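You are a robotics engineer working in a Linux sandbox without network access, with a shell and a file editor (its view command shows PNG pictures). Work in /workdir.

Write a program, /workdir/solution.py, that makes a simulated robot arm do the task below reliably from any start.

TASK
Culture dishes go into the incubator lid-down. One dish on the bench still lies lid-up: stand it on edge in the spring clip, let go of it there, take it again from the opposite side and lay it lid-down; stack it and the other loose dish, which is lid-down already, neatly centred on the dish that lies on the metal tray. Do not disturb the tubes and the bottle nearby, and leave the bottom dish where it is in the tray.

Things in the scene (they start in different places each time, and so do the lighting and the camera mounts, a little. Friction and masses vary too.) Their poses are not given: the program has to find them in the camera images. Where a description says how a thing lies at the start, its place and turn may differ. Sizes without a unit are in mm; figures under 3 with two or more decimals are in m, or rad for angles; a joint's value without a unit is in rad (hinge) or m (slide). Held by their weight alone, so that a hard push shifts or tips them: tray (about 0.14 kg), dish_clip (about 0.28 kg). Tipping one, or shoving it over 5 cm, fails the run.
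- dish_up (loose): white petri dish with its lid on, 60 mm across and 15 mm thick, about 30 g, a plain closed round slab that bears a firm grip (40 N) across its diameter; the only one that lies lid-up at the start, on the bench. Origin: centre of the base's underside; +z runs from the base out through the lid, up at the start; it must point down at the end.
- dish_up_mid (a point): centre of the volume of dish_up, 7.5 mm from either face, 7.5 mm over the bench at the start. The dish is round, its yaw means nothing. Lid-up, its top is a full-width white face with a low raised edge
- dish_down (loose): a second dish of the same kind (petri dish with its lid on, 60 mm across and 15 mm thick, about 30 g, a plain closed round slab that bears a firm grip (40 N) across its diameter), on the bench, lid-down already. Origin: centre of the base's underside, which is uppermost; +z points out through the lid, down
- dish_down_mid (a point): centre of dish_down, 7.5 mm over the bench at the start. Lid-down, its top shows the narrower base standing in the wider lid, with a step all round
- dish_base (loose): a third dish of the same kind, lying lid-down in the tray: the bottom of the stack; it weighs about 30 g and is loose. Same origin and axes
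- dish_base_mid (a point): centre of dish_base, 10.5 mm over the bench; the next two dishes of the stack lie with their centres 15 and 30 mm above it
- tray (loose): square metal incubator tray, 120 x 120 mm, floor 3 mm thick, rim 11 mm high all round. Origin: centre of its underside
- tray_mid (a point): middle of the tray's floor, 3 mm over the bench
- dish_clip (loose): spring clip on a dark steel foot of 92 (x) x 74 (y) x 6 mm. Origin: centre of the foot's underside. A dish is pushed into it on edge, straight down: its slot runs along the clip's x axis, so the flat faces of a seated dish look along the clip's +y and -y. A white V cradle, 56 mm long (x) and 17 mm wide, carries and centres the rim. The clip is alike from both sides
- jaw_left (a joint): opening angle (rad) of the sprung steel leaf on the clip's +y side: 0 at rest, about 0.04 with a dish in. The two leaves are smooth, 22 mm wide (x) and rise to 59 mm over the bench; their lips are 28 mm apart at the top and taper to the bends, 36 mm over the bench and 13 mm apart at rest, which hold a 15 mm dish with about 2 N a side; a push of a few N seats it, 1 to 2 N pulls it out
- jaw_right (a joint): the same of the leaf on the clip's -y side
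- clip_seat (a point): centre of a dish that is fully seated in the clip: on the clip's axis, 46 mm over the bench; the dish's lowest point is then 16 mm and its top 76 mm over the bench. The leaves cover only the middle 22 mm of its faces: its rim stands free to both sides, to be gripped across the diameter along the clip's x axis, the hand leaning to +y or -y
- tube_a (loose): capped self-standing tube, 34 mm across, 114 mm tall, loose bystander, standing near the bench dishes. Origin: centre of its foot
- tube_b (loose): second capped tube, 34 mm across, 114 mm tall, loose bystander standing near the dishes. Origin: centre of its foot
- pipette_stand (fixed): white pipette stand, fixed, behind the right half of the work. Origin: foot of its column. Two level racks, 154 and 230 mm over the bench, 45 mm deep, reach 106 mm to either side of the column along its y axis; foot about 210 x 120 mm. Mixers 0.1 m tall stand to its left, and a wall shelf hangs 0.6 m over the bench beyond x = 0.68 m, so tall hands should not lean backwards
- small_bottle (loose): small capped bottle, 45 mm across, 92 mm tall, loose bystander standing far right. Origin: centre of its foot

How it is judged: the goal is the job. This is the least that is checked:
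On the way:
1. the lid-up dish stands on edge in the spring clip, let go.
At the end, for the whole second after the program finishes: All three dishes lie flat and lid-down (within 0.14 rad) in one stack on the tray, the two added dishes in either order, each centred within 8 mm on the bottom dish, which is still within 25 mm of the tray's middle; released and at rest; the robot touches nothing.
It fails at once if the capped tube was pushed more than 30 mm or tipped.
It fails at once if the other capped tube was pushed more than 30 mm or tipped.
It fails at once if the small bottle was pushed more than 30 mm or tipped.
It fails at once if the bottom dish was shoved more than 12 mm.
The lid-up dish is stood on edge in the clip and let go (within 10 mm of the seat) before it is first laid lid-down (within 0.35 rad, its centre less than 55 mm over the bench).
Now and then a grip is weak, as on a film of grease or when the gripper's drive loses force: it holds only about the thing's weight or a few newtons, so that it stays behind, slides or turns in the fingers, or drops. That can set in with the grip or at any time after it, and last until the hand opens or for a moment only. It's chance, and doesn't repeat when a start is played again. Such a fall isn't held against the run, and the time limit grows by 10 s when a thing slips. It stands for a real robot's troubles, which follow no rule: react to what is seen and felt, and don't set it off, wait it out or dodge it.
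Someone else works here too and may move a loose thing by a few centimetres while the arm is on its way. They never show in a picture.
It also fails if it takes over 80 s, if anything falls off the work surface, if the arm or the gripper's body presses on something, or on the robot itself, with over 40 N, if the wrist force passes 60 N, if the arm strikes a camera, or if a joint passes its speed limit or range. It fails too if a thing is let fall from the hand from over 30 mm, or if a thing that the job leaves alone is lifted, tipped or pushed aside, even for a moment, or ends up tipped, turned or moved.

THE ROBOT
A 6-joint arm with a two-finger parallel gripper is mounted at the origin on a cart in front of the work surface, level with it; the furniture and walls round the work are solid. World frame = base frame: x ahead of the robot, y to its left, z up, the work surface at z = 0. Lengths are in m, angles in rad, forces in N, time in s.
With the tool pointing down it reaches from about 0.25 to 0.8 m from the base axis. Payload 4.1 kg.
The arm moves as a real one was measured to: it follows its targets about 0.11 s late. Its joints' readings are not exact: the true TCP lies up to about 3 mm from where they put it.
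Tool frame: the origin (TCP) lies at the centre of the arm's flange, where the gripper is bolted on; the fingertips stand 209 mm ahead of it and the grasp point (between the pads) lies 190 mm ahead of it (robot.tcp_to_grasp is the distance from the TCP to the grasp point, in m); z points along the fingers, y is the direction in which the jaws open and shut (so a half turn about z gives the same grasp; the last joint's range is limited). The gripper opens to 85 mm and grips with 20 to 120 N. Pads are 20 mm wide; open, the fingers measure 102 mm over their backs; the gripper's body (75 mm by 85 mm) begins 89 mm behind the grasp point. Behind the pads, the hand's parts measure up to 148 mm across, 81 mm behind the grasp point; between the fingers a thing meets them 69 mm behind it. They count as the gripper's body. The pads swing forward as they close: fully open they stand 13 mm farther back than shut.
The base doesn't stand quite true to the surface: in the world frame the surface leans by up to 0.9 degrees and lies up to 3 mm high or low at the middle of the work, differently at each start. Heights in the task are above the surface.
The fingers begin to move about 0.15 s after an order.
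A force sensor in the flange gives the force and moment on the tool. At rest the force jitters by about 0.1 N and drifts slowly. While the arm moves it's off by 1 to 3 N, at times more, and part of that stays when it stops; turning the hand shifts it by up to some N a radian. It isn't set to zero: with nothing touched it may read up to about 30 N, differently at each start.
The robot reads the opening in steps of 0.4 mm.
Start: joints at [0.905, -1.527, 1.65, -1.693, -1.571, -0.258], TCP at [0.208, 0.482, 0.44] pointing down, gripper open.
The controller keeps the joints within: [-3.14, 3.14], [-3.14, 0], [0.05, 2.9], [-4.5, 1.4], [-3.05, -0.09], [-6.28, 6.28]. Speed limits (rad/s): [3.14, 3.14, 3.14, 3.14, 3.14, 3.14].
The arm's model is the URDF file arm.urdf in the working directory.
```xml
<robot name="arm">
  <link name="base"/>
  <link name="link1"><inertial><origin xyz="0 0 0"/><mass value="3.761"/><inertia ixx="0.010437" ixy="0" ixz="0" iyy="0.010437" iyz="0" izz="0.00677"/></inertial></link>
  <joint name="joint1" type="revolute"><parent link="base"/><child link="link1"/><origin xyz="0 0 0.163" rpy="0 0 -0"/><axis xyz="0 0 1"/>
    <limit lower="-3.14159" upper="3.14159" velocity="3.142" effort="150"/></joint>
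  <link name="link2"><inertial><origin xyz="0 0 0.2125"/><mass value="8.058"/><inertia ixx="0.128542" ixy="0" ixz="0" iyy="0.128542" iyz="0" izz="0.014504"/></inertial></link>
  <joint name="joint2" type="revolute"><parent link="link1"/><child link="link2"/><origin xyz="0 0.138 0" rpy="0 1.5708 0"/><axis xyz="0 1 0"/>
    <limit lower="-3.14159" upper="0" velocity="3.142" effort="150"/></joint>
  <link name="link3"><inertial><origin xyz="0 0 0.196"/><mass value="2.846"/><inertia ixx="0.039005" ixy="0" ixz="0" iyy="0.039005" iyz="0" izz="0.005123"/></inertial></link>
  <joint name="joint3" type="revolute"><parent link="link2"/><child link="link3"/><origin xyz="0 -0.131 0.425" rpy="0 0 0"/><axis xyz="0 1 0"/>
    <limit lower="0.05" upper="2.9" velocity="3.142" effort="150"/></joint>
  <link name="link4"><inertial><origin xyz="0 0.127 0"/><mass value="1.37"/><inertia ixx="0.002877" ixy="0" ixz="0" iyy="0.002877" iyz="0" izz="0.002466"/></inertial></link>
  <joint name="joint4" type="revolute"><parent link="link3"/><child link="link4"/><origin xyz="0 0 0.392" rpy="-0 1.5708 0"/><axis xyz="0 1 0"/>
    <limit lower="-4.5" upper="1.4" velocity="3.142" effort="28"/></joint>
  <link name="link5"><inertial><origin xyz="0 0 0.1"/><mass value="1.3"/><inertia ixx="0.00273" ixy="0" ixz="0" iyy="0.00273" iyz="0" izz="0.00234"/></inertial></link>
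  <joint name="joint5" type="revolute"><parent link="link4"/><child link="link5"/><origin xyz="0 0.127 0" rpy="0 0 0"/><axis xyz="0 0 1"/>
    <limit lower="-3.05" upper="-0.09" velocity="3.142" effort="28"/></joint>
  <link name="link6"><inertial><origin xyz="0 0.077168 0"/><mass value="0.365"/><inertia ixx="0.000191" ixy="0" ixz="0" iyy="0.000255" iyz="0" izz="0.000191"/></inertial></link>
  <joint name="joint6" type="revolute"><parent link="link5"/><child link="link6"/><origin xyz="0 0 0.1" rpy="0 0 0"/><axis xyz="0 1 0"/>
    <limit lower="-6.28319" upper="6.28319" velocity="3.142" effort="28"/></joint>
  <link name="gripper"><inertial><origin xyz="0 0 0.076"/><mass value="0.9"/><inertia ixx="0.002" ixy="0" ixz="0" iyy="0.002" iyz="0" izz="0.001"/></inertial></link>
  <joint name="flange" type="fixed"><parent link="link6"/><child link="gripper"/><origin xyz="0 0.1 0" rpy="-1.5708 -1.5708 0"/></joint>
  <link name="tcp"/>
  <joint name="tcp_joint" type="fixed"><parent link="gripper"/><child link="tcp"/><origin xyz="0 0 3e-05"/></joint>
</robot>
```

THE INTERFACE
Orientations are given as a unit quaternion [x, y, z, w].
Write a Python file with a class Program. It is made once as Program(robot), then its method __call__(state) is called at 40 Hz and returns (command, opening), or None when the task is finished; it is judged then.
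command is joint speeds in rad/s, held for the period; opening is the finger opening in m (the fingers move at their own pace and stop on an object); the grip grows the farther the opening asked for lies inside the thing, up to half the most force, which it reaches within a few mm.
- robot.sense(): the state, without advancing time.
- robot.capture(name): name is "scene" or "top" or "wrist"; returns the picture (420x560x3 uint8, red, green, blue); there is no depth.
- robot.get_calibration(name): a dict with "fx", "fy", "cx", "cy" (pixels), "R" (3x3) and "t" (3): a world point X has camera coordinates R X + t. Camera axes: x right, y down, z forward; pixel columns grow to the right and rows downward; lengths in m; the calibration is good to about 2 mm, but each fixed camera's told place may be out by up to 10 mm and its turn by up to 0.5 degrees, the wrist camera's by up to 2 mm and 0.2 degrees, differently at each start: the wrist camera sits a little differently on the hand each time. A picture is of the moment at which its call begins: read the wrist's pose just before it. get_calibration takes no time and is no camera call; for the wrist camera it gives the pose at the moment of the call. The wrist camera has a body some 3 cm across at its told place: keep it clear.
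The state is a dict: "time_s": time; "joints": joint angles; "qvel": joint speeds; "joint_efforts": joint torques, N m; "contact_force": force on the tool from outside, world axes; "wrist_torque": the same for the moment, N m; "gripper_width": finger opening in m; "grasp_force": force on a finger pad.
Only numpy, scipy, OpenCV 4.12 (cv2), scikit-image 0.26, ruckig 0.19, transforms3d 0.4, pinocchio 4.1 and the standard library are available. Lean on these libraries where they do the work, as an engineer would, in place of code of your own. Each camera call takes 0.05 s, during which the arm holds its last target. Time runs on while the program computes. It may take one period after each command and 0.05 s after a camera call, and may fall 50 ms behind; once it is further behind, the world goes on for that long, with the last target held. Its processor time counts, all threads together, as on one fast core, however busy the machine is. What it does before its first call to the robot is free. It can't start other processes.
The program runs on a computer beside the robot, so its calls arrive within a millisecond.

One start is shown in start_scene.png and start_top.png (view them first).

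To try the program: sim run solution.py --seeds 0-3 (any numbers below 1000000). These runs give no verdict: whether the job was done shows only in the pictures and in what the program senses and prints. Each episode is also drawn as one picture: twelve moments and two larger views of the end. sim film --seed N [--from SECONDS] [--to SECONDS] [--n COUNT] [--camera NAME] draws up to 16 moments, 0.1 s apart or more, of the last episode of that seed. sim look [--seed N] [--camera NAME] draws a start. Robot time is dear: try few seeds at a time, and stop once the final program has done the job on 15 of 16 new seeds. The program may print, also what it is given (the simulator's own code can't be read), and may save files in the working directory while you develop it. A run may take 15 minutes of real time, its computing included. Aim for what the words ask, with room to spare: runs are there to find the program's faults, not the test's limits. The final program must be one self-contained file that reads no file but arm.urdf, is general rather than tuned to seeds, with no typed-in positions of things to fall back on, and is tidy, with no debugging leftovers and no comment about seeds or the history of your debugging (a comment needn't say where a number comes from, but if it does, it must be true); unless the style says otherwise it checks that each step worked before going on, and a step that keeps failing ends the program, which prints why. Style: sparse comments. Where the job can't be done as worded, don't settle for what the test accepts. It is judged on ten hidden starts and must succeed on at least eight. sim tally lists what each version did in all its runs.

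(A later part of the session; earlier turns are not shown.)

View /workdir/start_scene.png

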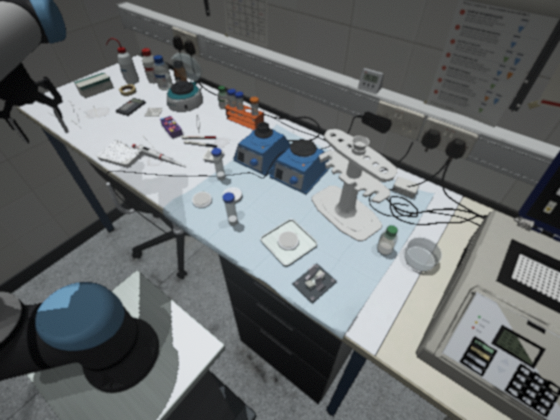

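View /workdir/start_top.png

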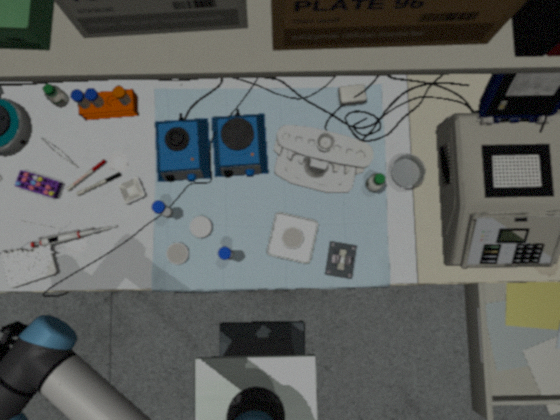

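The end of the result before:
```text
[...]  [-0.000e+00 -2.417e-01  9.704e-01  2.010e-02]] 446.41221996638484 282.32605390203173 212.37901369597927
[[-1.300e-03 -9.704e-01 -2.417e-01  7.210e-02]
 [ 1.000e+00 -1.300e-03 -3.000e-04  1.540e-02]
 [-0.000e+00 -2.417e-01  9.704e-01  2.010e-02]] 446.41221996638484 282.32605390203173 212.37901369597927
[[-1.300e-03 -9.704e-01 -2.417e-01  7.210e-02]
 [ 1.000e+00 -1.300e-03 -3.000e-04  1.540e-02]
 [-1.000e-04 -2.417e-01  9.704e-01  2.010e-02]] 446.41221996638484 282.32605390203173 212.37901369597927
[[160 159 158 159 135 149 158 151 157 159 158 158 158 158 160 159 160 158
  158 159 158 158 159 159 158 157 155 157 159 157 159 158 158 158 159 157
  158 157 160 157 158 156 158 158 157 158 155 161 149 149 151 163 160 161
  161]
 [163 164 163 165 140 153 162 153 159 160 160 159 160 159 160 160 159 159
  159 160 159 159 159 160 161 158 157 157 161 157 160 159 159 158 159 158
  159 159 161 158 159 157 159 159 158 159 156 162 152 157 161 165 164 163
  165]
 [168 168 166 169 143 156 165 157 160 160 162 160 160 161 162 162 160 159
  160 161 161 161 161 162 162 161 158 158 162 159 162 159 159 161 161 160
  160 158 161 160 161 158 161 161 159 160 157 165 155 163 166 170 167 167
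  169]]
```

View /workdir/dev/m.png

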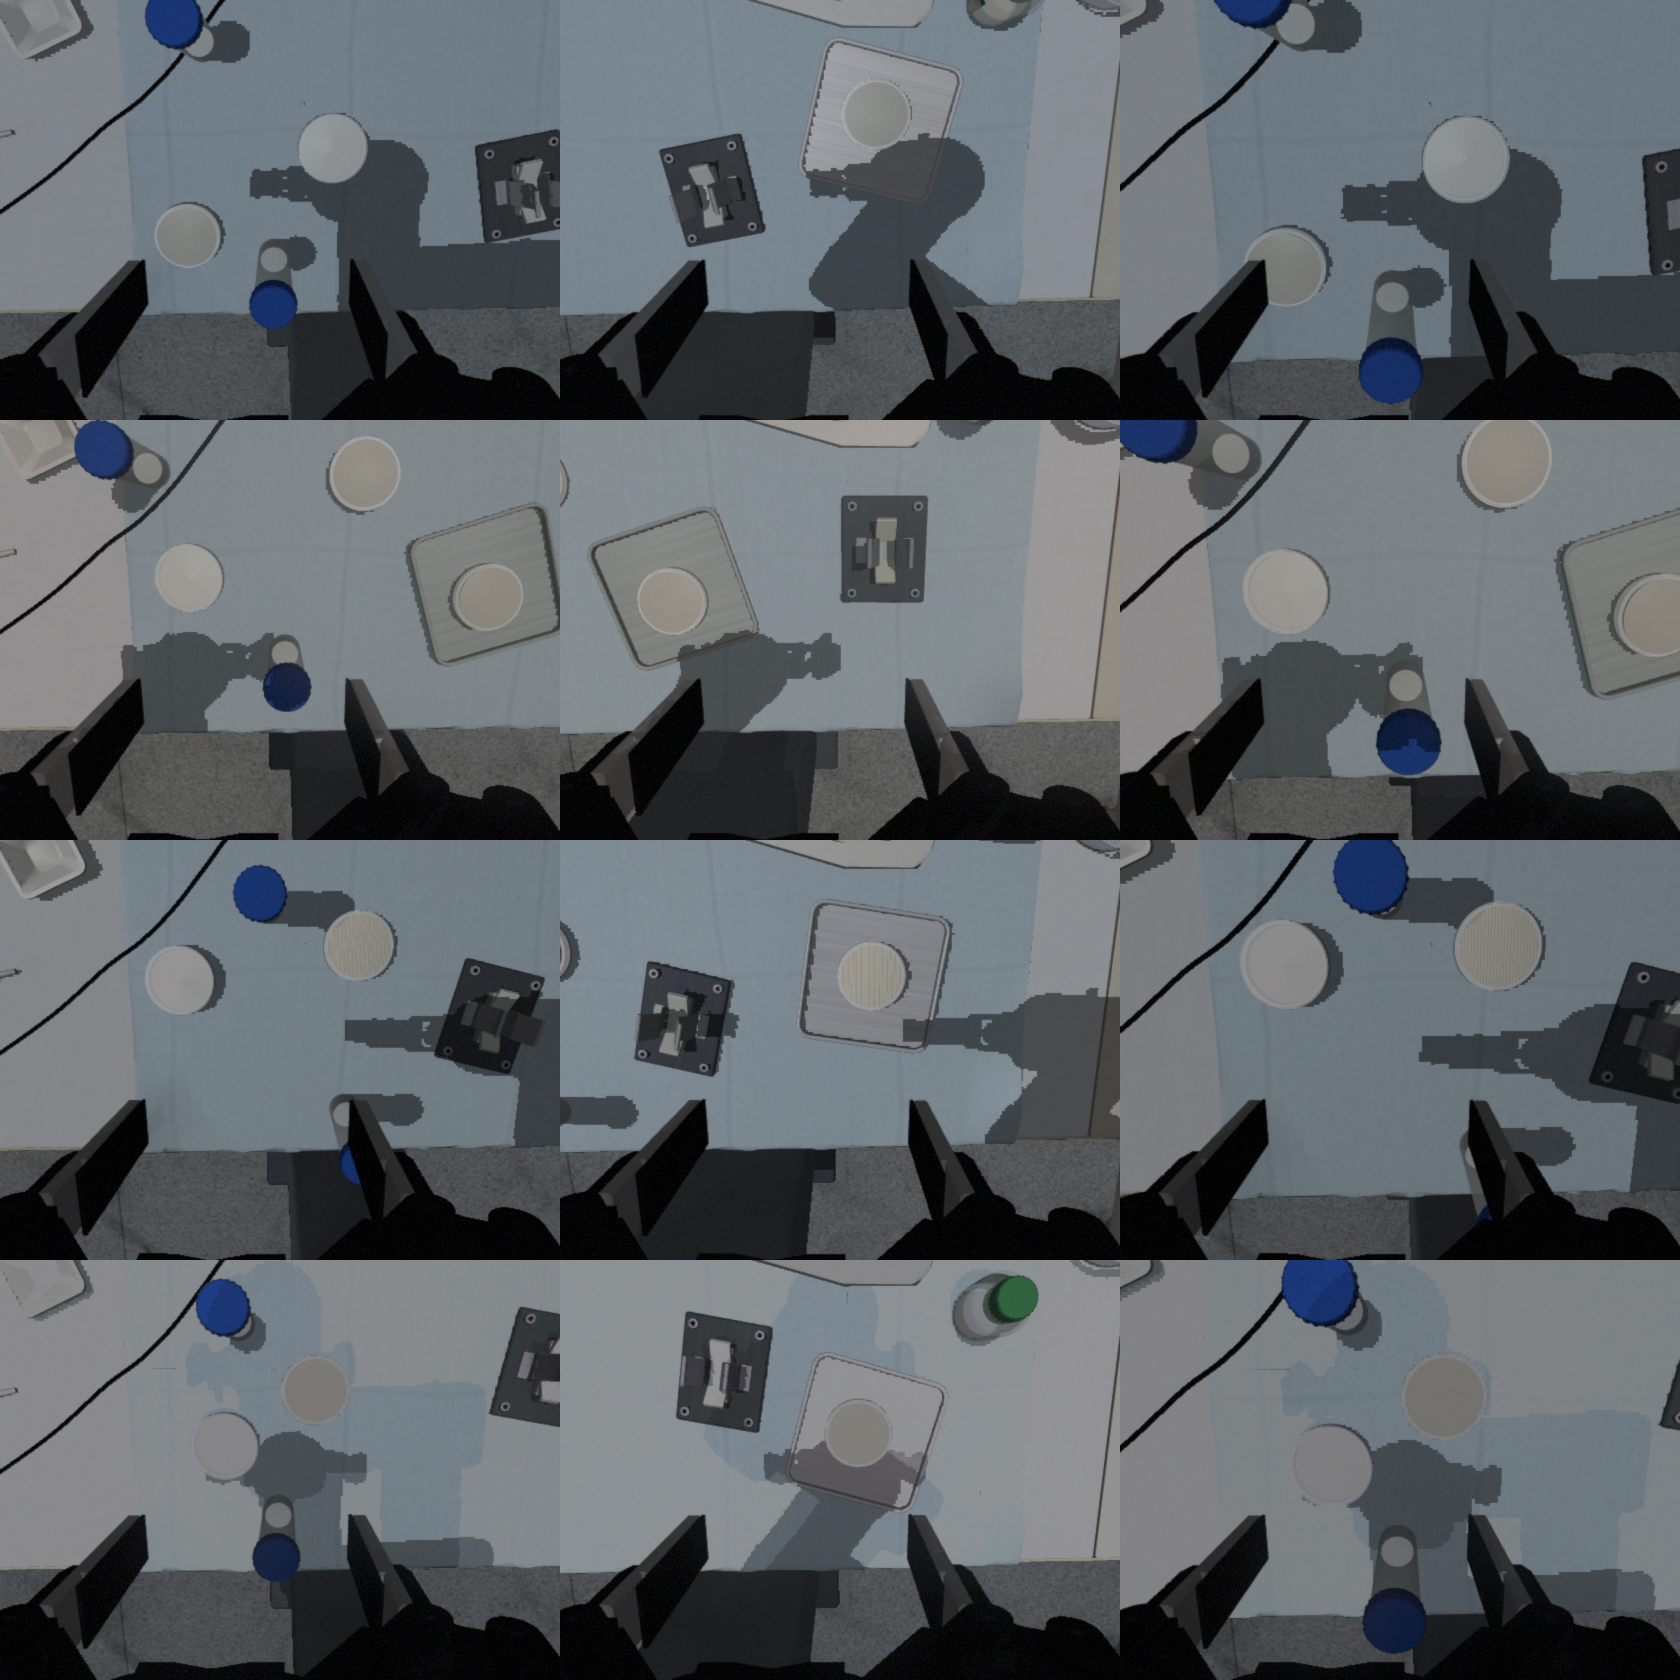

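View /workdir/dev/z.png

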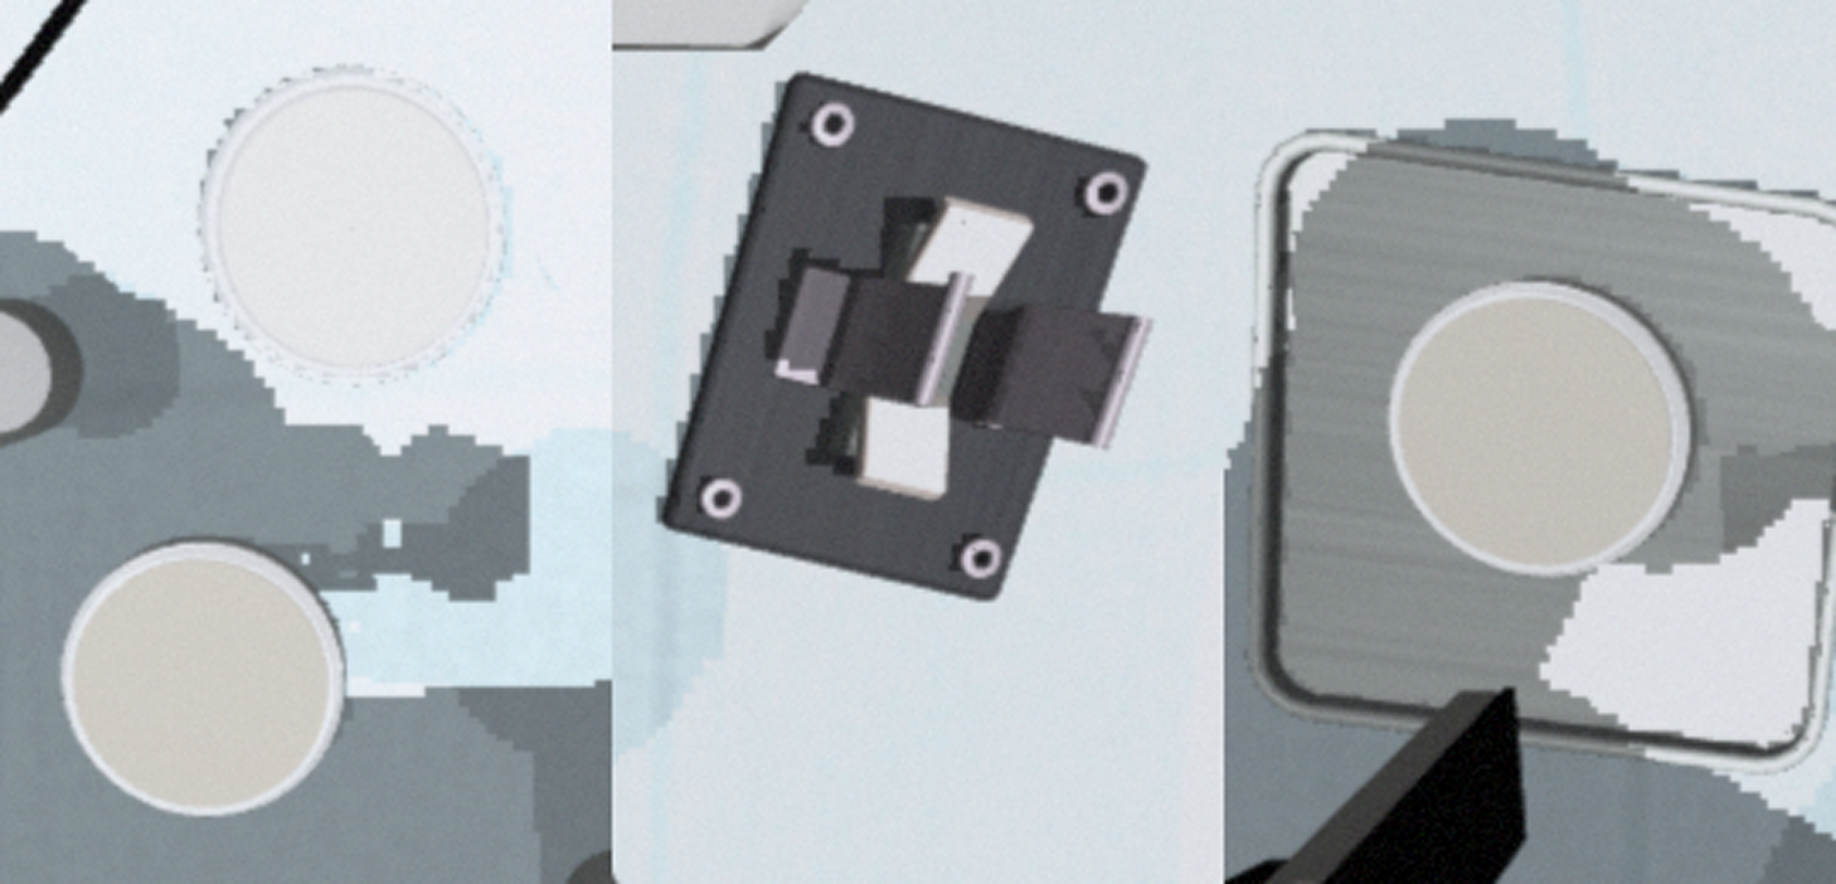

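```bash
cd /workdir; cat > dev/rect.py <<'E'
import pickle,cv2,numpy as np
def back(c,u,v,z):
    o=-c['R'].T@c['t']; r=c['R'].T@np.array([(u-c['cx'])/c['fx'],(v-c['cy'])/c['fy'],1]); return o+r*(z-o[2])/r[2]
def rect(d,p,half,res):
    c=d['c']; g=np.arange(-half,half+1e-9,res); Y,X=np.meshgrid(-g,-g)
    P=np.stack([X+p[0],Y+p[1],X*0+p[2]],-1)@c['R'].T+c['t']
    return cv2.remap(d['im'][...,::-1],(P[...,0]/P[...,2]*c['fx']+c['cx']).astype('f4'),(P[...,1]/P[...,2]*c['fy']+c['cy']).astype('f4'),cv2.INTER_CUBIC)
if __name__=='__main__':
    L=lambda s:pickle.load(open(f'dev/d/s{s}.pkl','rb'))
    o=[]
    for s,i,u,v,z in [(0,6,346,159,.015),(1,6,166,170,.015),(2,6,164,124,.015),(1,6,386,42,.015),(2,6,378,106,.015),(1,4,324,129,.006)]:
        d=L(s)[i]; o.append(rect(d,back(d['c'],u,v,z),.06,.0002)[:600,:600])
    cv2.imwrite('dev/m.png',np.clip(np.vstack([np.hstack(o[:3]),np.hstack(o[3:])])*1.5,0,255).astype('u1'))
E
python dev/rect.py; for s in $(seq 100 139); do sim look --seed $s --camera wrist; done | tail -1
```

View /workdir/dev/m.png

```text
picture: /workdir/pics/look_47.png
```

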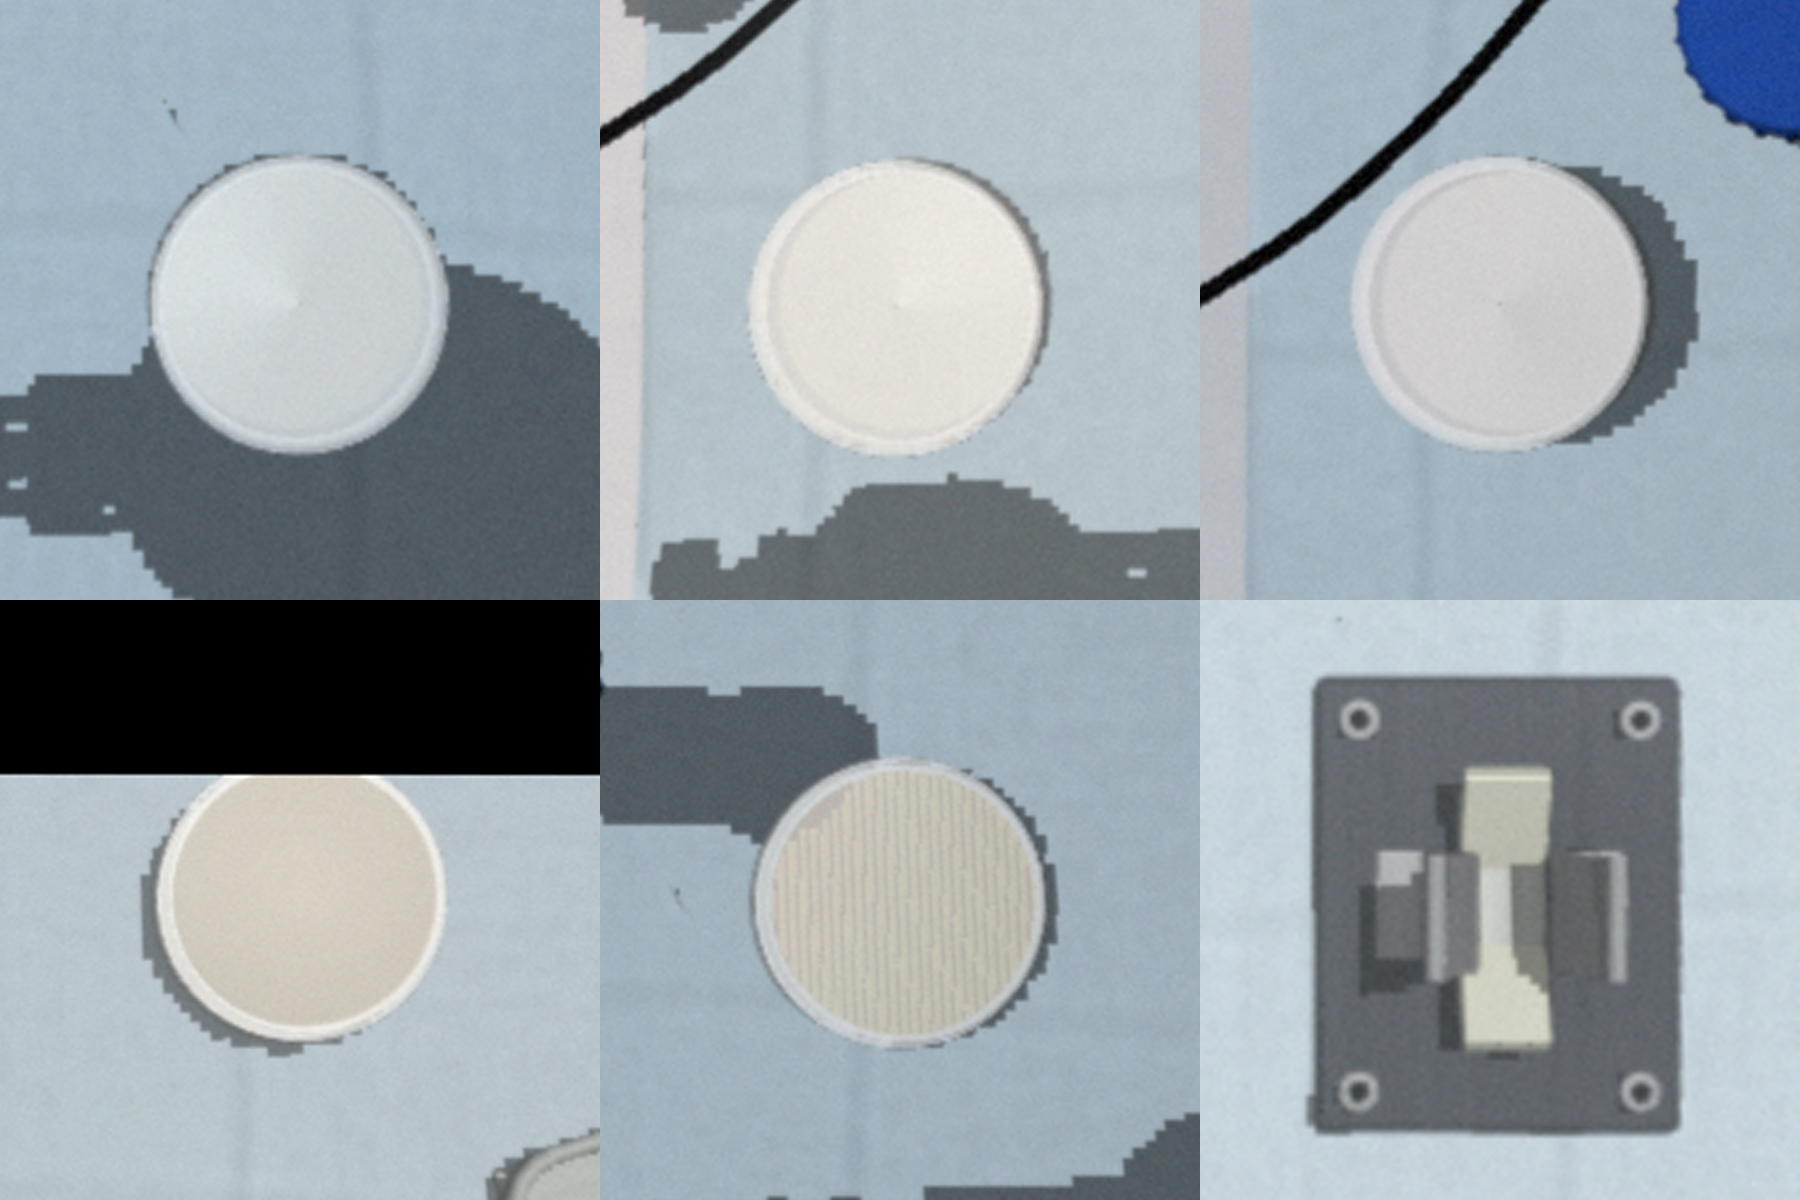

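```bash
cd /workdir; cat > dev/fing.py <<'E'
import cv2,numpy as np
from scipy.optimize import least_squares
from scipy.ndimage import map_coordinates as mc
ims=[cv2.imread(f'pics/look_{i}.png') for i in range(8,48)]
cv2.imwrite('dev/m.png',cv2.resize(np.vstack([np.clip(i[235:410,20:450]*3.,0,255).astype('u1') for i in ims[:3]]),None,fx=3,fy=3,interpolation=cv2.INTER_CUBIC))
o=[]
for im in ims:
    g=cv2.GaussianBlur(im.mean(2),(0,0),.6)
    r=[]
    for u0,sg in((147,1),(351,-1)):
        prof=g[274:296,u0-10:u0+11].mean(0); d=np.gradient(prof)*sg; k=d[1:-1].argmax()+1
        u=u0-10+k+.5*(d[k-1]-d[k+1])/(d[k-1]-2*d[k]+d[k+1])
        vs=np.arange(245,272); prof=np.mean([mc(g,[vs,vs*0+u-sg*x],order=1) for x in(2,3)],0); d=-np.gradient(prof);k=d[1:-1].argmax()+1
        r+=[u,245+k+.5*(d[k-1]-d[k+1])/(d[k-1]-2*d[k]+d[k+1])]
    o.append(r)
o=np.array(o);print(o.round(1)[:12],o.mean(0),o.std(0),(o[:,2]-o[:,0]).std())
E
python dev/fing.py
```

View /workdir/dev/m.png

```text
[[144.6 258.6 347.7 259.6]
 [144.9 258.5 348.7 258.8]
 [145.9 253.7 347.  252.8]
 [147.3 257.5 350.2 258.5]
 [143.7 258.5 347.1 258.6]
 [148.8 255.7 352.5 255.6]
 [144.9 256.7 348.6 256.4]
 [146.6 255.6 348.8 255.8]
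 [145.4 257.6 347.1 258.7]
 [149.4 254.6 352.7 255.7]
 [144.3 259.6 348.7 259.7]
 [145.7 258.  349.  257.6]] [145.22351205 255.85681789 348.06414815 255.97232796] [2.05114583 2.47017231 2.27186922 2.42433107] 0.9406519857418164
```

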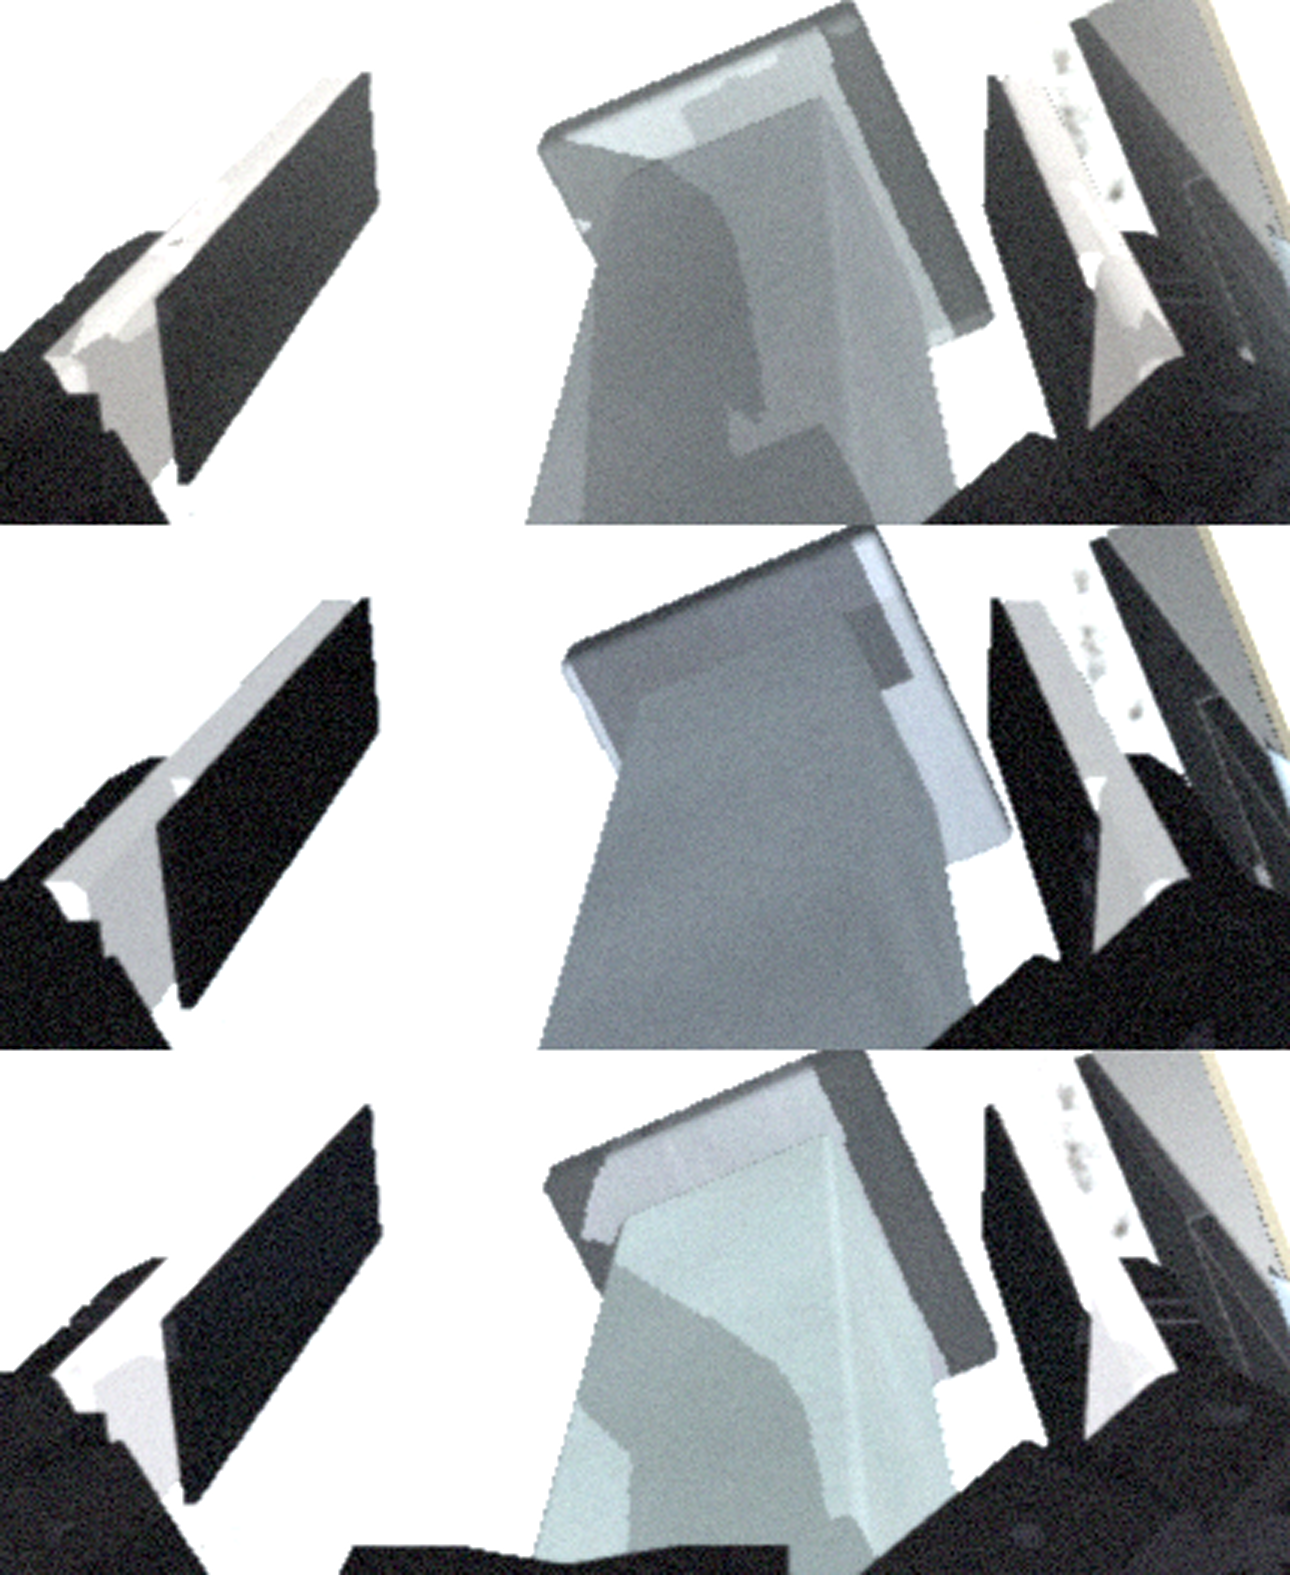

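```bash
cd /workdir; cat > dev/vis.py <<'E'
import itertools

import cv2
import numpy as np
import pinocchio as pin
from scipy import fft, ndimage, optimize

cv2.setNumThreads(1)

UP = np.array([0.0, 0.0, 1.0])
DISH_R, DISH_H, BASE_R, LID_H = 0.030, 0.015, 0.0264, 0.008
SEAT_Z = 0.046
PAD_HALF, TIP_OPEN = 0.010, 0.196
WORK_LO, WORK_HI = np.array([0.30, -0.40]), np.array([0.64, 0.34])


def edge_field(image):
    """Edge direction per pixel as a double-angle vector, nearly independent of contrast."""
    mix = np.float32([[0.33, 0.34, 0.33], [1.2, 0, -1.2]])
    planes = cv2.GaussianBlur(cv2.transform(np.float32(image), mix), (0, 0), 0.8)
    gx, gy = (cv2.Scharr(planes, -1, *d, scale=1 / 32) for d in ((1, 0), (0, 1)))
    add = lambda a: a[..., 0] + a[..., 1]
    xx, yy, xy = add(gx * gx), add(gy * gy), add(gx * gy)
    size = np.sqrt(xx + yy) + 1e-6
    gain = 1 / (size * (cv2.GaussianBlur(size, (0, 0), 2.0) + 1.0))
    return cv2.merge([(xx - yy) * gain, 2 * xy * gain])


class View:
    def __init__(self, image, calibration, hand, mount_error):
        self.image, self.hand = image, hand
        self.focal = np.array([calibration["fx"], calibration["fy"]])
        self.centre = np.array([calibration["cx"], calibration["cy"]])
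        self.R = np.array(calibration["R"])
        self.eye = -self.R.T @ calibration["t"] + hand.rotation @ mount_error
        self.field = edge_field(image)

    def pixels(self, points):
        cam = (points - self.eye) @ self.R.T
        return np.float32(cam[..., :2] / np.maximum(cam[..., 2:], 1e-3) * self.focal + self.centre)

    def sample(self, points, layer=None):
        layer = self.image if layer is None else layer
        return cv2.remap(layer, self.pixels(points), None, cv2.INTER_LINEAR)

    def on_level(self, pixel, z):
        ray = self.R.T @ np.append((pixel - self.centre) / self.focal, 1)
        return self.eye + ray * (z - self.eye[2]) / ray[2]

    def match(self, points, tangents, weights=1.0):
        """How well each row of model edge points lies along the picture's edges."""
        at = self.pixels(points)
        d = self.pixels(points + 1e-3 * tangents) - at
        dx, dy = d[..., 0], d[..., 1]
        f = cv2.remap(self.field, at, None, cv2.INTER_LINEAR)
        along = (f[..., 0] * (dy * dy - dx * dx) - 2 * f[..., 1] * dx * dy) / (dx * dx + dy * dy + 1e-9)
        return (along * weights).mean(-1)


def segment(a, b, count):
    a, b = np.array(a, float), np.array(b, float)
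    return np.hstack([np.linspace(a, b, count), np.tile((b - a) / np.linalg.norm(b - a), (count, 1))])


def arc(centre, radius, count, half_span=np.pi):
    a = half_span * ((2 * np.arange(count) + 1) / count - 1)
    c, s = np.cos(a), np.sin(a)
    return np.column_stack([np.add(centre, radius * np.column_stack([c, s, 0 * a])), -s, c, 0 * a])


def rectangle(x, y, z, corner, count):
    return np.vstack([segment((corner - x, s * y, z), (x - corner, s * y, z), count) for s in (-1, 1)]
                     + [segment((s * x, corner - y, z), (s * x, y - corner, z), count) for s in (-1, 1)])


# Edge models: rows of (point, tangent). A dish's x axis points at the camera, its z out of the face seen.
CLIP_FOOT = rectangle(0.046, 0.037, 0.006, 0.004, 16)
CLIP_EDGES = np.vstack([CLIP_FOOT] + [arc((x, y, 0.008), r, 8) for x in (-0.037, 0.037)
                                      for y in (-0.028, 0.028) for r in (0.0018, 0.0038)])
TRAY_EDGES = rectangle(0.059, 0.059, 0.011, 0.012, 20)
LID_SIDE = np.vstack([arc((0, 0, DISH_H / 2 - 0.0005), DISH_R - 0.0003, 64),
                      arc((0, 0, DISH_H / 2 - LID_H), DISH_R, 12, 1.1)])
BASE_SIDE = np.vstack([arc((0, 0, DISH_H / 2), BASE_R, 64),
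                       arc((0, 0, -DISH_H / 2), DISH_R, 12, 1.1)])


def unit(v):
    return v / (np.linalg.norm(v, axis=-1, keepdims=True) + 1e-12)


def dish_match(view, centres, normals):
    """Match of dishes with these centres and lid normals, all seen from the same side or not."""
    normals = np.broadcast_to(normals, centres.shape)
    sight = view.eye - centres
    lid_seen = (sight * normals).sum(-1) > 0
    z = np.where(lid_seen[:, None], normals, -normals)
    y = unit(np.cross(z, sight))
    axes = np.stack([np.cross(y, z), y, z], 1)
    model = np.where(lid_seen[:, None, None], LID_SIDE, BASE_SIDE)
    return view.match(centres[:, None] + model[..., :3] @ axes, model[..., 3:] @ axes)


def rigid_match(view, model, poses):
    """Match of an upright model at poses (x, y, z, yaw)."""
    c, s = np.cos(poses[:, 3]), np.sin(poses[:, 3])
    o = np.zeros_like(c)
    axes = np.stack([c, s, o, -s, c, o, o, o, o + 1], 1).reshape(-1, 3, 3)
    return view.match(poses[:, None, :3] + model[:, :3] @ axes, model[:, 3:] @ axes)


def best_fit(score, guess, span, step):
    """Maximise a batched score: a grid over guess +- span, then a simplex from the best node."""
    step = np.array(step, float)
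    axes = [np.arange(-n, n + 1) for n in np.rint(np.array(span) / step)]
    grid = np.array(list(itertools.product(*axes)))
    values = np.concatenate([score(guess + part * step) for part in np.array_split(grid, len(grid) // 500 + 1)])
    start = grid[values.argmax()]
    simplex = start + 0.6 * np.eye(len(step) + 1, len(step))
    result = optimize.minimize(lambda u: -score((guess + u * step)[None])[0], start, method="Nelder-Mead",
                               options=dict(initial_simplex=simplex, xatol=0.05, fatol=0.002, maxfev=150))
    return guess + result.x * step, -result.fun


def sweep(views, model, yaws, cell, count, apart):
    """The best places (x, y, yaw) of a level outline anywhere in the work area."""
    axes = [np.arange(lo, hi, cell) for lo, hi in zip(WORK_LO, WORK_HI)]
    plane = np.stack(np.meshgrid(*axes, model[0, 2], indexing="ij"), -1)[:, :, 0]
    shape = [fft.next_fast_len(n + int(0.06 / cell)) for n in plane.shape[:2]]
    spectra = [fft.fft2(edge_field(v.sample(plane)).view(np.complex64)[..., 0], shape) for v in views]
    maps = []
    for yaw in yaws:
        at = (model[:, 0] + 1j * model[:, 1]) * np.exp(1j * yaw) / cell
        kernel = np.zeros(shape, np.complex64)
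        np.add.at(kernel, (np.rint(at.real).astype(int), np.rint(at.imag).astype(int)),
                  ((model[:, 3] - 1j * model[:, 4]) * np.exp(-1j * yaw)) ** 2)
        kernel = fft.fft2(kernel).conj()
        maps.append(np.max([fft.ifft2(s * kernel).real for s in spectra], 0)[:plane.shape[0], :plane.shape[1]])
    best, which = np.max(maps, 0), np.argmax(maps, 0)
    places = []
    for _ in range(count):
        i = np.unravel_index(best.argmax(), best.shape)
        places.append(np.append(plane[i][:2], yaws[which[i]]))
        best[np.linalg.norm(plane - plane[i], axis=-1) < apart] = -np.inf
    return places


def mount_error(views, width):
    """Where the camera really sits on the hand, from where the open pads appear."""
    model = np.vstack([segment((x0, y, z0), (x1, y, TIP_OPEN), 16) for y in (-width / 2, width / 2)
                       for x0, z0, x1 in ((-PAD_HALF, TIP_OPEN, PAD_HALF), (PAD_HALF, 0.165, PAD_HALF),
                                          (-PAD_HALF, 0.165, -PAD_HALF))])

    def score(errors):
        return np.mean([v.match((model[:, :3] - errors[:, None]) @ v.hand.rotation.T + v.hand.translation,
                                model[:, 3:] @ v.hand.rotation.T) - 0.01e6 * (errors ** 2).sum(1) * 0.2 for v in views], 0)

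    return best_fit(score, np.zeros(3), [0.003] * 3, [0.0006, 0.0006, 0.0015])


def fit_flat(views, guess, lid_up, span, height_span):
    normal = UP if lid_up else -UP
    return best_fit(lambda p: np.mean([dish_match(v, p, normal) for v in views], 0),
                    guess, [span, span, height_span], [0.001, 0.001, 0.002])


def warmth(view, centre, radius):
    ring = arc(centre, radius, 48)[None, :, :3]
    colour = np.float32(view.sample(ring)[0])
    return np.median((colour[:, 0] - colour[:, 2]) / (colour[:, 0] + colour[:, 2] + 1))
E
cat > dev/t1.py <<'E'
import sys,pickle,time; sys.path.insert(0,'dev')
from vis import *
np.set_printoptions(precision=4,suppress=True)
for s in (0,1,2,4,5):
    D=pickle.load(open(f'dev/d/s{s}.pkl','rb'))[2:7]
    mk=lambda e:[View(d['im'],d['c'],pin.SE3(d['T']),e) for d in D]
    t=time.time();V=mk(np.zeros(3));print('seed',s,time.time()-t)
    for v in V: print('  ',*mount_error([v],.0853))
    t=time.time();e,sc=mount_error(V[:3],.0853);print(e,sc,time.time()-t); V=mk(e)
    t=time.time();P=sweep(V[:3],arc((0,0,.015),.028,120),[0],.002,6,.03);print(time.time()-t)
    for p in P:
        c=np.append(p[:2],.0075); vs=[v for v in V if v.sample(arc(c,.03,12)[None,:,:3]).max(-1).min()>25]
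        if not vs: print('unseen',p);continue
        for up in (1,0):
            t=time.time();c1,sc=fit_flat(vs,c,up,.005,.006)
            print('   ',p[:2],up,len(vs),c1,'%.2f'%sc,'%.2fs'%(time.time()-t),np.array([warmth(vs[0],c1+UP*.0075,r) for r in (.022,.028)]), np.array([fit_flat([v],c1,up,.001,.004)[0][2] for v in vs]) if sc>.5 else '')
    t=time.time();P=sweep(V[:3],CLIP_FOOT,np.radians(np.arange(-90,90,5)),.002,3,.03);print(time.time()-t)
    for p in P:
        c=np.array([p[0],p[1],0,p[2]]);vs=[v for v in V if (v.sample(arc(c[:3],.05,12)[None,:,:3]).max(-1)>0).all()]
        for w in [vs]+[[v] for v in vs]*(p is P[0]):
            if w:t=time.time();print('   clip',*best_fit(lambda q:np.mean([rigid_match(v,CLIP_EDGES,q) for v in w],0),c,[.003,.003,.006,.05],[.001,.001,.003,.025]),time.time()-t)
    print('tray',sweep(V[:3],TRAY_EDGES,np.radians(np.arange(-45,45,3)),.002,1,.03))
E
OMP_NUM_THREADS=1 python dev/t1.py
```

```text
seed 0 0.046837568283081055
   [ 0.0005 -0.0008  0.0008] 1.1242339520549893
   [ 0.0005 -0.0008  0.0009] 1.1646961457482472
   [ 0.0006 -0.0008  0.0008] 1.1216389717322708
   [ 0.0004 -0.0008  0.001 ] 1.1202284472317197
   [ 0.0005 -0.0007  0.0009] 1.1368613844083448
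[ 0.0005 -0.0008  0.0009] 1.1361059240922593 0.039278507232666016
0.03653120994567871
    [0.482 0.092] 1 3 [ 0.4819  0.0909 -0.001 ] 1.16 0.08s [-0.0211 -0.0296] [0.0014 0.0042 0.0037]
    [0.482 0.092] 0 3 [0.4823 0.0899 0.0106] 0.78 0.05s [-0.023  -0.0335] [0.0208 0.0074 0.0168]
    [0.406 0.22 ] 1 1 [0.4042 0.2221 0.0057] 1.19 0.02s [ 0.     -0.0287] [0.0058]
    [0.406 0.22 ] 0 1 [0.4051 0.2211 0.0102] 1.03 0.02s [ 0.    -0.034] [0.0102]
    [ 0.514 -0.22 ] 1 3 [ 0.5114 -0.2229  0.0005] 0.81 0.05s [ 0.0039 -0.0208] [-0.0082 -0.003   0.0019]
    [ 0.514 -0.22 ] 0 3 [ 0.5124 -0.2234  0.0065] 1.03 0.06s [ 0.0038 -0.024 ] [0.0047 0.0051 0.0073]
    [0.338 0.204] 1 2 [ 0.345   0.2087 -0.0024] 0.18 0.04s [-0.0929 -0.0927] 
    [0.338 0.204] 0 2 [0.3422 0.2076 0.0101] 0.07 0.04s [-0.0902 -0.0902] 
    [ 0.424 -0.012] 1 5 [ 0.4223 -0.0141  0.0019] 0.21 0.09s [-0.0935 -0.0933] 
    [ 0.424 -0.012] 0 5 [ 0.4198 -0.0168  0.0034] 0.17 0.09s [-0.0931 -0.0935] 
    [ 0.43  -0.066] 1 3 [ 0.4259 -0.07   -0.0003] 0.26 0.08s [-0.0521 -0.0659] 
    [ 0.43  -0.066] 0 3 [ 0.428  -0.064   0.0144] 0.28 0.07s [-0.0612 -0.0729] 
0.3967869281768799
   clip [ 0.4447 -0.0785  0.0002  0.1929] 0.9765834808349609 0.12365293502807617
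   clip [ 0.4451 -0.0785 -0.0003  0.1965] 1.2145438194274902 0.04650592803955078
   clip [ 0.4442 -0.0784  0.003   0.197 ] 1.1860780715942383 0.04656338691711426
   clip [ 0.4445 -0.079   0.0015  0.1976] 0.9169988036155701 0.03867006301879883
   clip [ 0.5349 -0.062  -0.0066  0.177 ] 0.21089792251586914 0.11205625534057617
   clip [ 0.3619 -0.0792  0.003  -1.3963] 0.14574161171913147 0.12772893905639648
tray [array([ 0.504 , -0.226 , -0.2618])]
seed 1 0.040918588638305664
   [0.0004 0.0012 0.0004] 1.1062665976012351
   [0.0004 0.0012 0.0004] 1.1496234929411104
   [0.0005 0.0012 0.0006] 1.1233877706058573
   [0.0006 0.0013 0.0004] 1.142845422244407
   [0.0004 0.0012 0.0003] 1.14866978718912
[0.0004 0.0012 0.0005] 1.1261941165362641 0.05302596092224121
0.05326437950134277
    [0.56  0.066] 1 2 [0.5598 0.065  0.0021] 1.09 0.05s [0.0436 0.0096] [-0.0048 -0.0006]
    [0.56  0.066] 0 2 [0.5587 0.0647 0.0072] 0.91 0.07s [0.0436 0.0095] [0.0115 0.0034]
    [0.476 0.216] 1 2 [ 0.4739  0.2169 -0.0002] 1.26 0.05s [0.0226 0.013 ] [-0.0033  0.0042]
    [0.476 0.216] 0 2 [0.4758 0.2122 0.0038] 0.72 0.07s [0.0224 0.0097] [0.0041 0.0041]
    [ 0.456 -0.048] 1 4 [ 0.4549 -0.0467  0.0034] 1.02 0.11s [0.0485 0.0197] [ 0.0022 -0.0003  0.0087  0.0095]
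    [ 0.456 -0.048] 0 4 [ 0.4547 -0.0466  0.008 ] 0.86 0.10s [0.0489 0.0176] [0.0061 0.0019 0.0066 0.0077]
    [0.368 0.182] 1 3 [0.3641 0.1807 0.012 ] 0.27 0.06s [-0.0489 -0.0473] 
    [0.368 0.182] 0 3 [0.3723 0.1784 0.0145] 0.31 0.07s [-0.0492 -0.0489] 
    [ 0.518 -0.216] 1 3 [ 0.5154 -0.2212 -0.0004] 0.31 0.08s [-0.0388 -0.0439] 
    [ 0.518 -0.216] 0 3 [ 0.5192 -0.2206 -0.001 ] 0.30 0.08s [-0.0403 -0.0404] 
    [0.396 0.136] 1 3 [0.3946 0.1401 0.0021] 0.25 0.08s [-0.0523 -0.05  ] 
    [0.396 0.136] 0 3 [0.3913 0.137  0.0041] 0.32 0.06s [-0.0561 -0.0516] 
0.22953009605407715
   clip [ 0.4982 -0.2327 -0.0011 -0.0005] 1.2935504913330078 0.06332707405090332
   clip [ 0.498  -0.2325 -0.0011 -0.0024] 1.4440771341323853 0.035748958587646484
   clip [ 0.4985 -0.233  -0.0014 -0.0017] 1.2896543741226196 0.03760576248168945
   clip [ 0.5557 -0.2311  0.001   0.0117] 0.23961813747882843 0.0396573543548584
tray [array([ 0.466 , -0.042 ,  0.3142])]
seed 2 0.03797268867492676
   [ 0.0008 -0.0006 -0.    ] 1.1393449330228211
   [ 0.0008 -0.0006 -0.0001] 1.1177279425043463
   [ 0.0008 -0.0006 -0.    ] 1.0891000238007358
   [ 0.001  -0.0005  0.0001] 1.111059696784847
   [ 0.0008 -0.0006 -0.0001] 1.1119217274868924
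[ 0.0008 -0.0006  0.    ] 1.1148684556775939 0.04193592071533203
0.03652334213256836
    [0.49  0.224] 1 2 [0.4898 0.2257 0.0006] 0.71 0.05s [ 0.     -0.0084] [0.0006 0.0008]
    [0.49  0.224] 0 2 [0.4916 0.2192 0.0124] 0.45 0.05s [ 0.     -0.0179] 
    [0.518 0.07 ] 1 3 [0.519  0.0703 0.0008] 1.17 0.07s [ 0.0403 -0.0109] [-0.0032 -0.0017 -0.0023]
    [0.518 0.07 ] 0 3 [0.5189 0.0707 0.0138] 0.98 0.07s [ 0.041  -0.0304] [0.0163 0.0113 0.0158]
    [ 0.494 -0.216] 1 3 [ 0.4935 -0.2201  0.0001] 1.20 0.09s [ 0.041 -0.01 ] [ 0.0024 -0.0043 -0.0007]
    [ 0.494 -0.216] 0 3 [ 0.494  -0.2198  0.0054] 0.88 0.07s [ 0.0414 -0.0108] [0.016  0.0017 0.0037]
    [0.362 0.032] 1 2 [0.361  0.0267 0.0073] 0.33 0.06s [-0.0776 -0.0775] 
    [0.362 0.032] 0 2 [0.3599 0.03   0.0096] 0.33 0.05s [-0.0784 -0.0775] 
    [0.574 0.238] 1 1 [0.5777 0.2342 0.016 ] 0.35 0.03s [-0.0791 -0.0769] 
    [0.574 0.238] 0 1 [0.5736 0.2421 0.0021] 0.33 0.03s [-0.0796 -0.0784] 
    [0.36  0.064] 1 1 [ 0.3515  0.0691 -0.0125] 0.50 0.05s [-0.0738 -0.0762] 
    [0.36  0.064] 0 1 [0.3638 0.0625 0.017 ] 0.39 0.03s [-0.0738 -0.0742] 
0.2235722541809082
   clip [ 0.4546 -0.0498 -0.0026 -0.2372] 0.9139977693557739 0.1480400562286377
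   clip [ 0.4557 -0.0507 -0.0027 -0.2383] 1.024762749671936 0.03926491737365723
   clip [ 0.4547 -0.0496 -0.002  -0.237 ] 1.381533145904541 0.03565382957458496
   clip [ 0.454  -0.0498  0.0002 -0.2374] 1.0871623754501343 0.030539989471435547
   clip [ 0.4546 -0.0505  0.0009 -0.2358] 0.8524446487426758 0.03742814064025879
   clip [ 0.3654 -0.0415 -0.0054 -1.5942] 0.23595291376113892 0.11678719520568848
tray [array([ 0.492 , -0.22  , -0.1571])]
seed 4 0.042958736419677734
   [-0.0007 -0.0002 -0.0013] 1.04655767279551
   [-0.0009 -0.0003 -0.0011] 1.1016602295646598
   [-0.0008 -0.0002 -0.0013] 1.0832568385592647
   [-0.0009 -0.0003 -0.0012] 1.0849293192072047
   [-0.0008 -0.0003 -0.001 ] 1.1206638655700845
[-0.0009 -0.0002 -0.0013] 1.0759551209082103 0.039159297943115234
0.0531005859375
    [0.498 0.108] 1 3 [0.4969 0.1068 0.0032] 0.99 0.06s [ 0.0249 -0.0152] [0.0037 0.0019 0.0035]
    [0.498 0.108] 0 3 [0.497  0.1068 0.0086] 0.99 0.09s [ 0.0249 -0.0226] [0.0056 0.0097 0.0072]
    [ 0.458 -0.208] 1 2 [ 0.4608 -0.2084  0.0062] 0.97 0.05s [ 0.0278 -0.0072] [0.0063 0.0155]
    [ 0.458 -0.208] 0 2 [ 0.461  -0.209   0.0113] 1.07 0.04s [ 0.0276 -0.0103] [0.0106 0.0098]
    [0.448 0.186] 1 3 [0.4467 0.1872 0.0001] 0.89 0.06s [-0.0037 -0.0142] [-0.0006  0.002  -0.0111]
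    [0.448 0.186] 0 3 [0.4484 0.1827 0.0124] 0.73 0.06s [-0.0037 -0.0174] [0.0432 0.0219 0.0135]
    [0.338 0.194] 1 2 [0.3433 0.1931 0.0056] 0.12 0.04s [-0.0301 -0.0293] 
    [0.338 0.194] 0 2 [0.3405 0.189  0.0012] 0.17 0.05s [-0.0295 -0.0327] 
    [ 0.572 -0.326] 1 1 [ 0.5692 -0.3209  0.0132] 0.56 0.02s [-0.0308 -0.0278] [0.0133]
    [ 0.572 -0.326] 0 1 [ 0.5683 -0.3299 -0.0046] 0.71 0.03s [-0.0239 -0.0308] [-0.0045]
    [0.562 0.17 ] 1 2 [0.5656 0.1735 0.0147] 0.33 0.04s [-0.0863 -0.0817] 
    [0.562 0.17 ] 0 2 [ 0.5673  0.1814 -0.0044] 0.40 0.06s [-0.3466 -0.035 ] 
0.14606475830078125
   clip [ 0.5116 -0.092   0.0015 -0.1774] 1.1557706594467163 0.08462285995483398
   clip [ 0.5126 -0.0921  0.0012 -0.1749] 1.4393287897109985 0.03947591781616211
   clip [ 0.5111 -0.0917  0.0025 -0.1785] 1.320900797843933 0.03034496307373047
   clip [ 0.5115 -0.0923  0.0019 -0.1774] 1.286806583404541 0.042580366134643555
   clip [ 0.5049 -0.1273 -0.0008 -0.1959] 0.32479771971702576 0.10625004768371582
   clip [ 0.4377 -0.2222  0.0038  1.3148] 0.3319229185581207 0.13679170608520508
tray [array([ 0.46  , -0.21  , -0.2618])]
seed 5 0.05641746520996094
   [-0.0022 -0.0008 -0.0002] 1.0870340309185862
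   [-0.0022 -0.0008 -0.0002] 1.1519863940467097
   [-0.0022 -0.0008 -0.0002] 1.0876911953951471
   [-0.0021 -0.0007 -0.0006] 1.1290998714435478
   [-0.0021 -0.0007 -0.0005] 1.105638959106138
[-0.0022 -0.0008 -0.0002] 1.1082000527367166 0.07866430282592773
0.05768322944641113
    [0.438 0.188] 1 3 [0.437  0.1881 0.0039] 1.26 0.11s [ 0.0206 -0.0159] [0.0008 0.0044 0.0044]
    [0.438 0.188] 0 3 [0.435  0.1897 0.0058] 0.97 0.11s [ 0.0238 -0.0209] [0.0249 0.0065 0.0066]
    [ 0.49  -0.078] 1 3 [ 0.4897 -0.0744 -0.0003] 1.19 0.07s [ 0.0243 -0.0123] [0.0021 0.0004 0.0006]
    [ 0.49  -0.078] 0 3 [ 0.4906 -0.0765  0.0063] 1.03 0.07s [ 0.0211 -0.015 ] [0.0021 0.0055 0.0068]
    [0.528 0.154] 1 3 [0.529  0.1527 0.0055] 0.68 0.09s [-0.006  -0.0194] [0.0103 0.0073 0.008 ]
    [0.528 0.154] 0 3 [ 0.5282  0.1548 -0.0002] 0.67 0.09s [-0.006  -0.0181] [-0.0074 -0.0011 -0.0034]
    [0.504 0.256] 1 2 [0.5066 0.2464 0.0225] 0.29 0.08s [-0.0711 -0.0594] 
    [0.504 0.256] 0 2 [0.495  0.268  0.0005] 0.52 0.09s [-0.0521 -0.0542] [-0.097  -0.0028]
unseen [0.338 0.076 0.   ]
    [ 0.572 -0.062] 1 1 [ 0.5711 -0.0586 -0.0034] 0.27 0.03s [-0.027  -0.0292] 
    [ 0.572 -0.062] 0 1 [ 0.5678 -0.06    0.0012] 0.27 0.03s [-0.0289 -0.028 ] 
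0.20746159553527832
   clip [ 0.5258 -0.2891 -0.0058 -0.2261] 1.142226219177246 0.07873797416687012
   clip [ 0.5257 -0.2891 -0.007  -0.2253] 1.3287379741668701 0.05818510055541992
   clip [ 0.5256 -0.2908 -0.0083 -0.2241] 1.1198515892028809 0.05353260040283203
   clip [ 0.4997 -0.0928 -0.0045  1.437 ] 0.3540794849395752 0.12506532669067383
   clip [ 0.3719  0.0181 -0.0067  1.2459] 0.14353933930397034 0.1420149803161621
tray [array([ 0.484 , -0.076 , -0.1047])]
```

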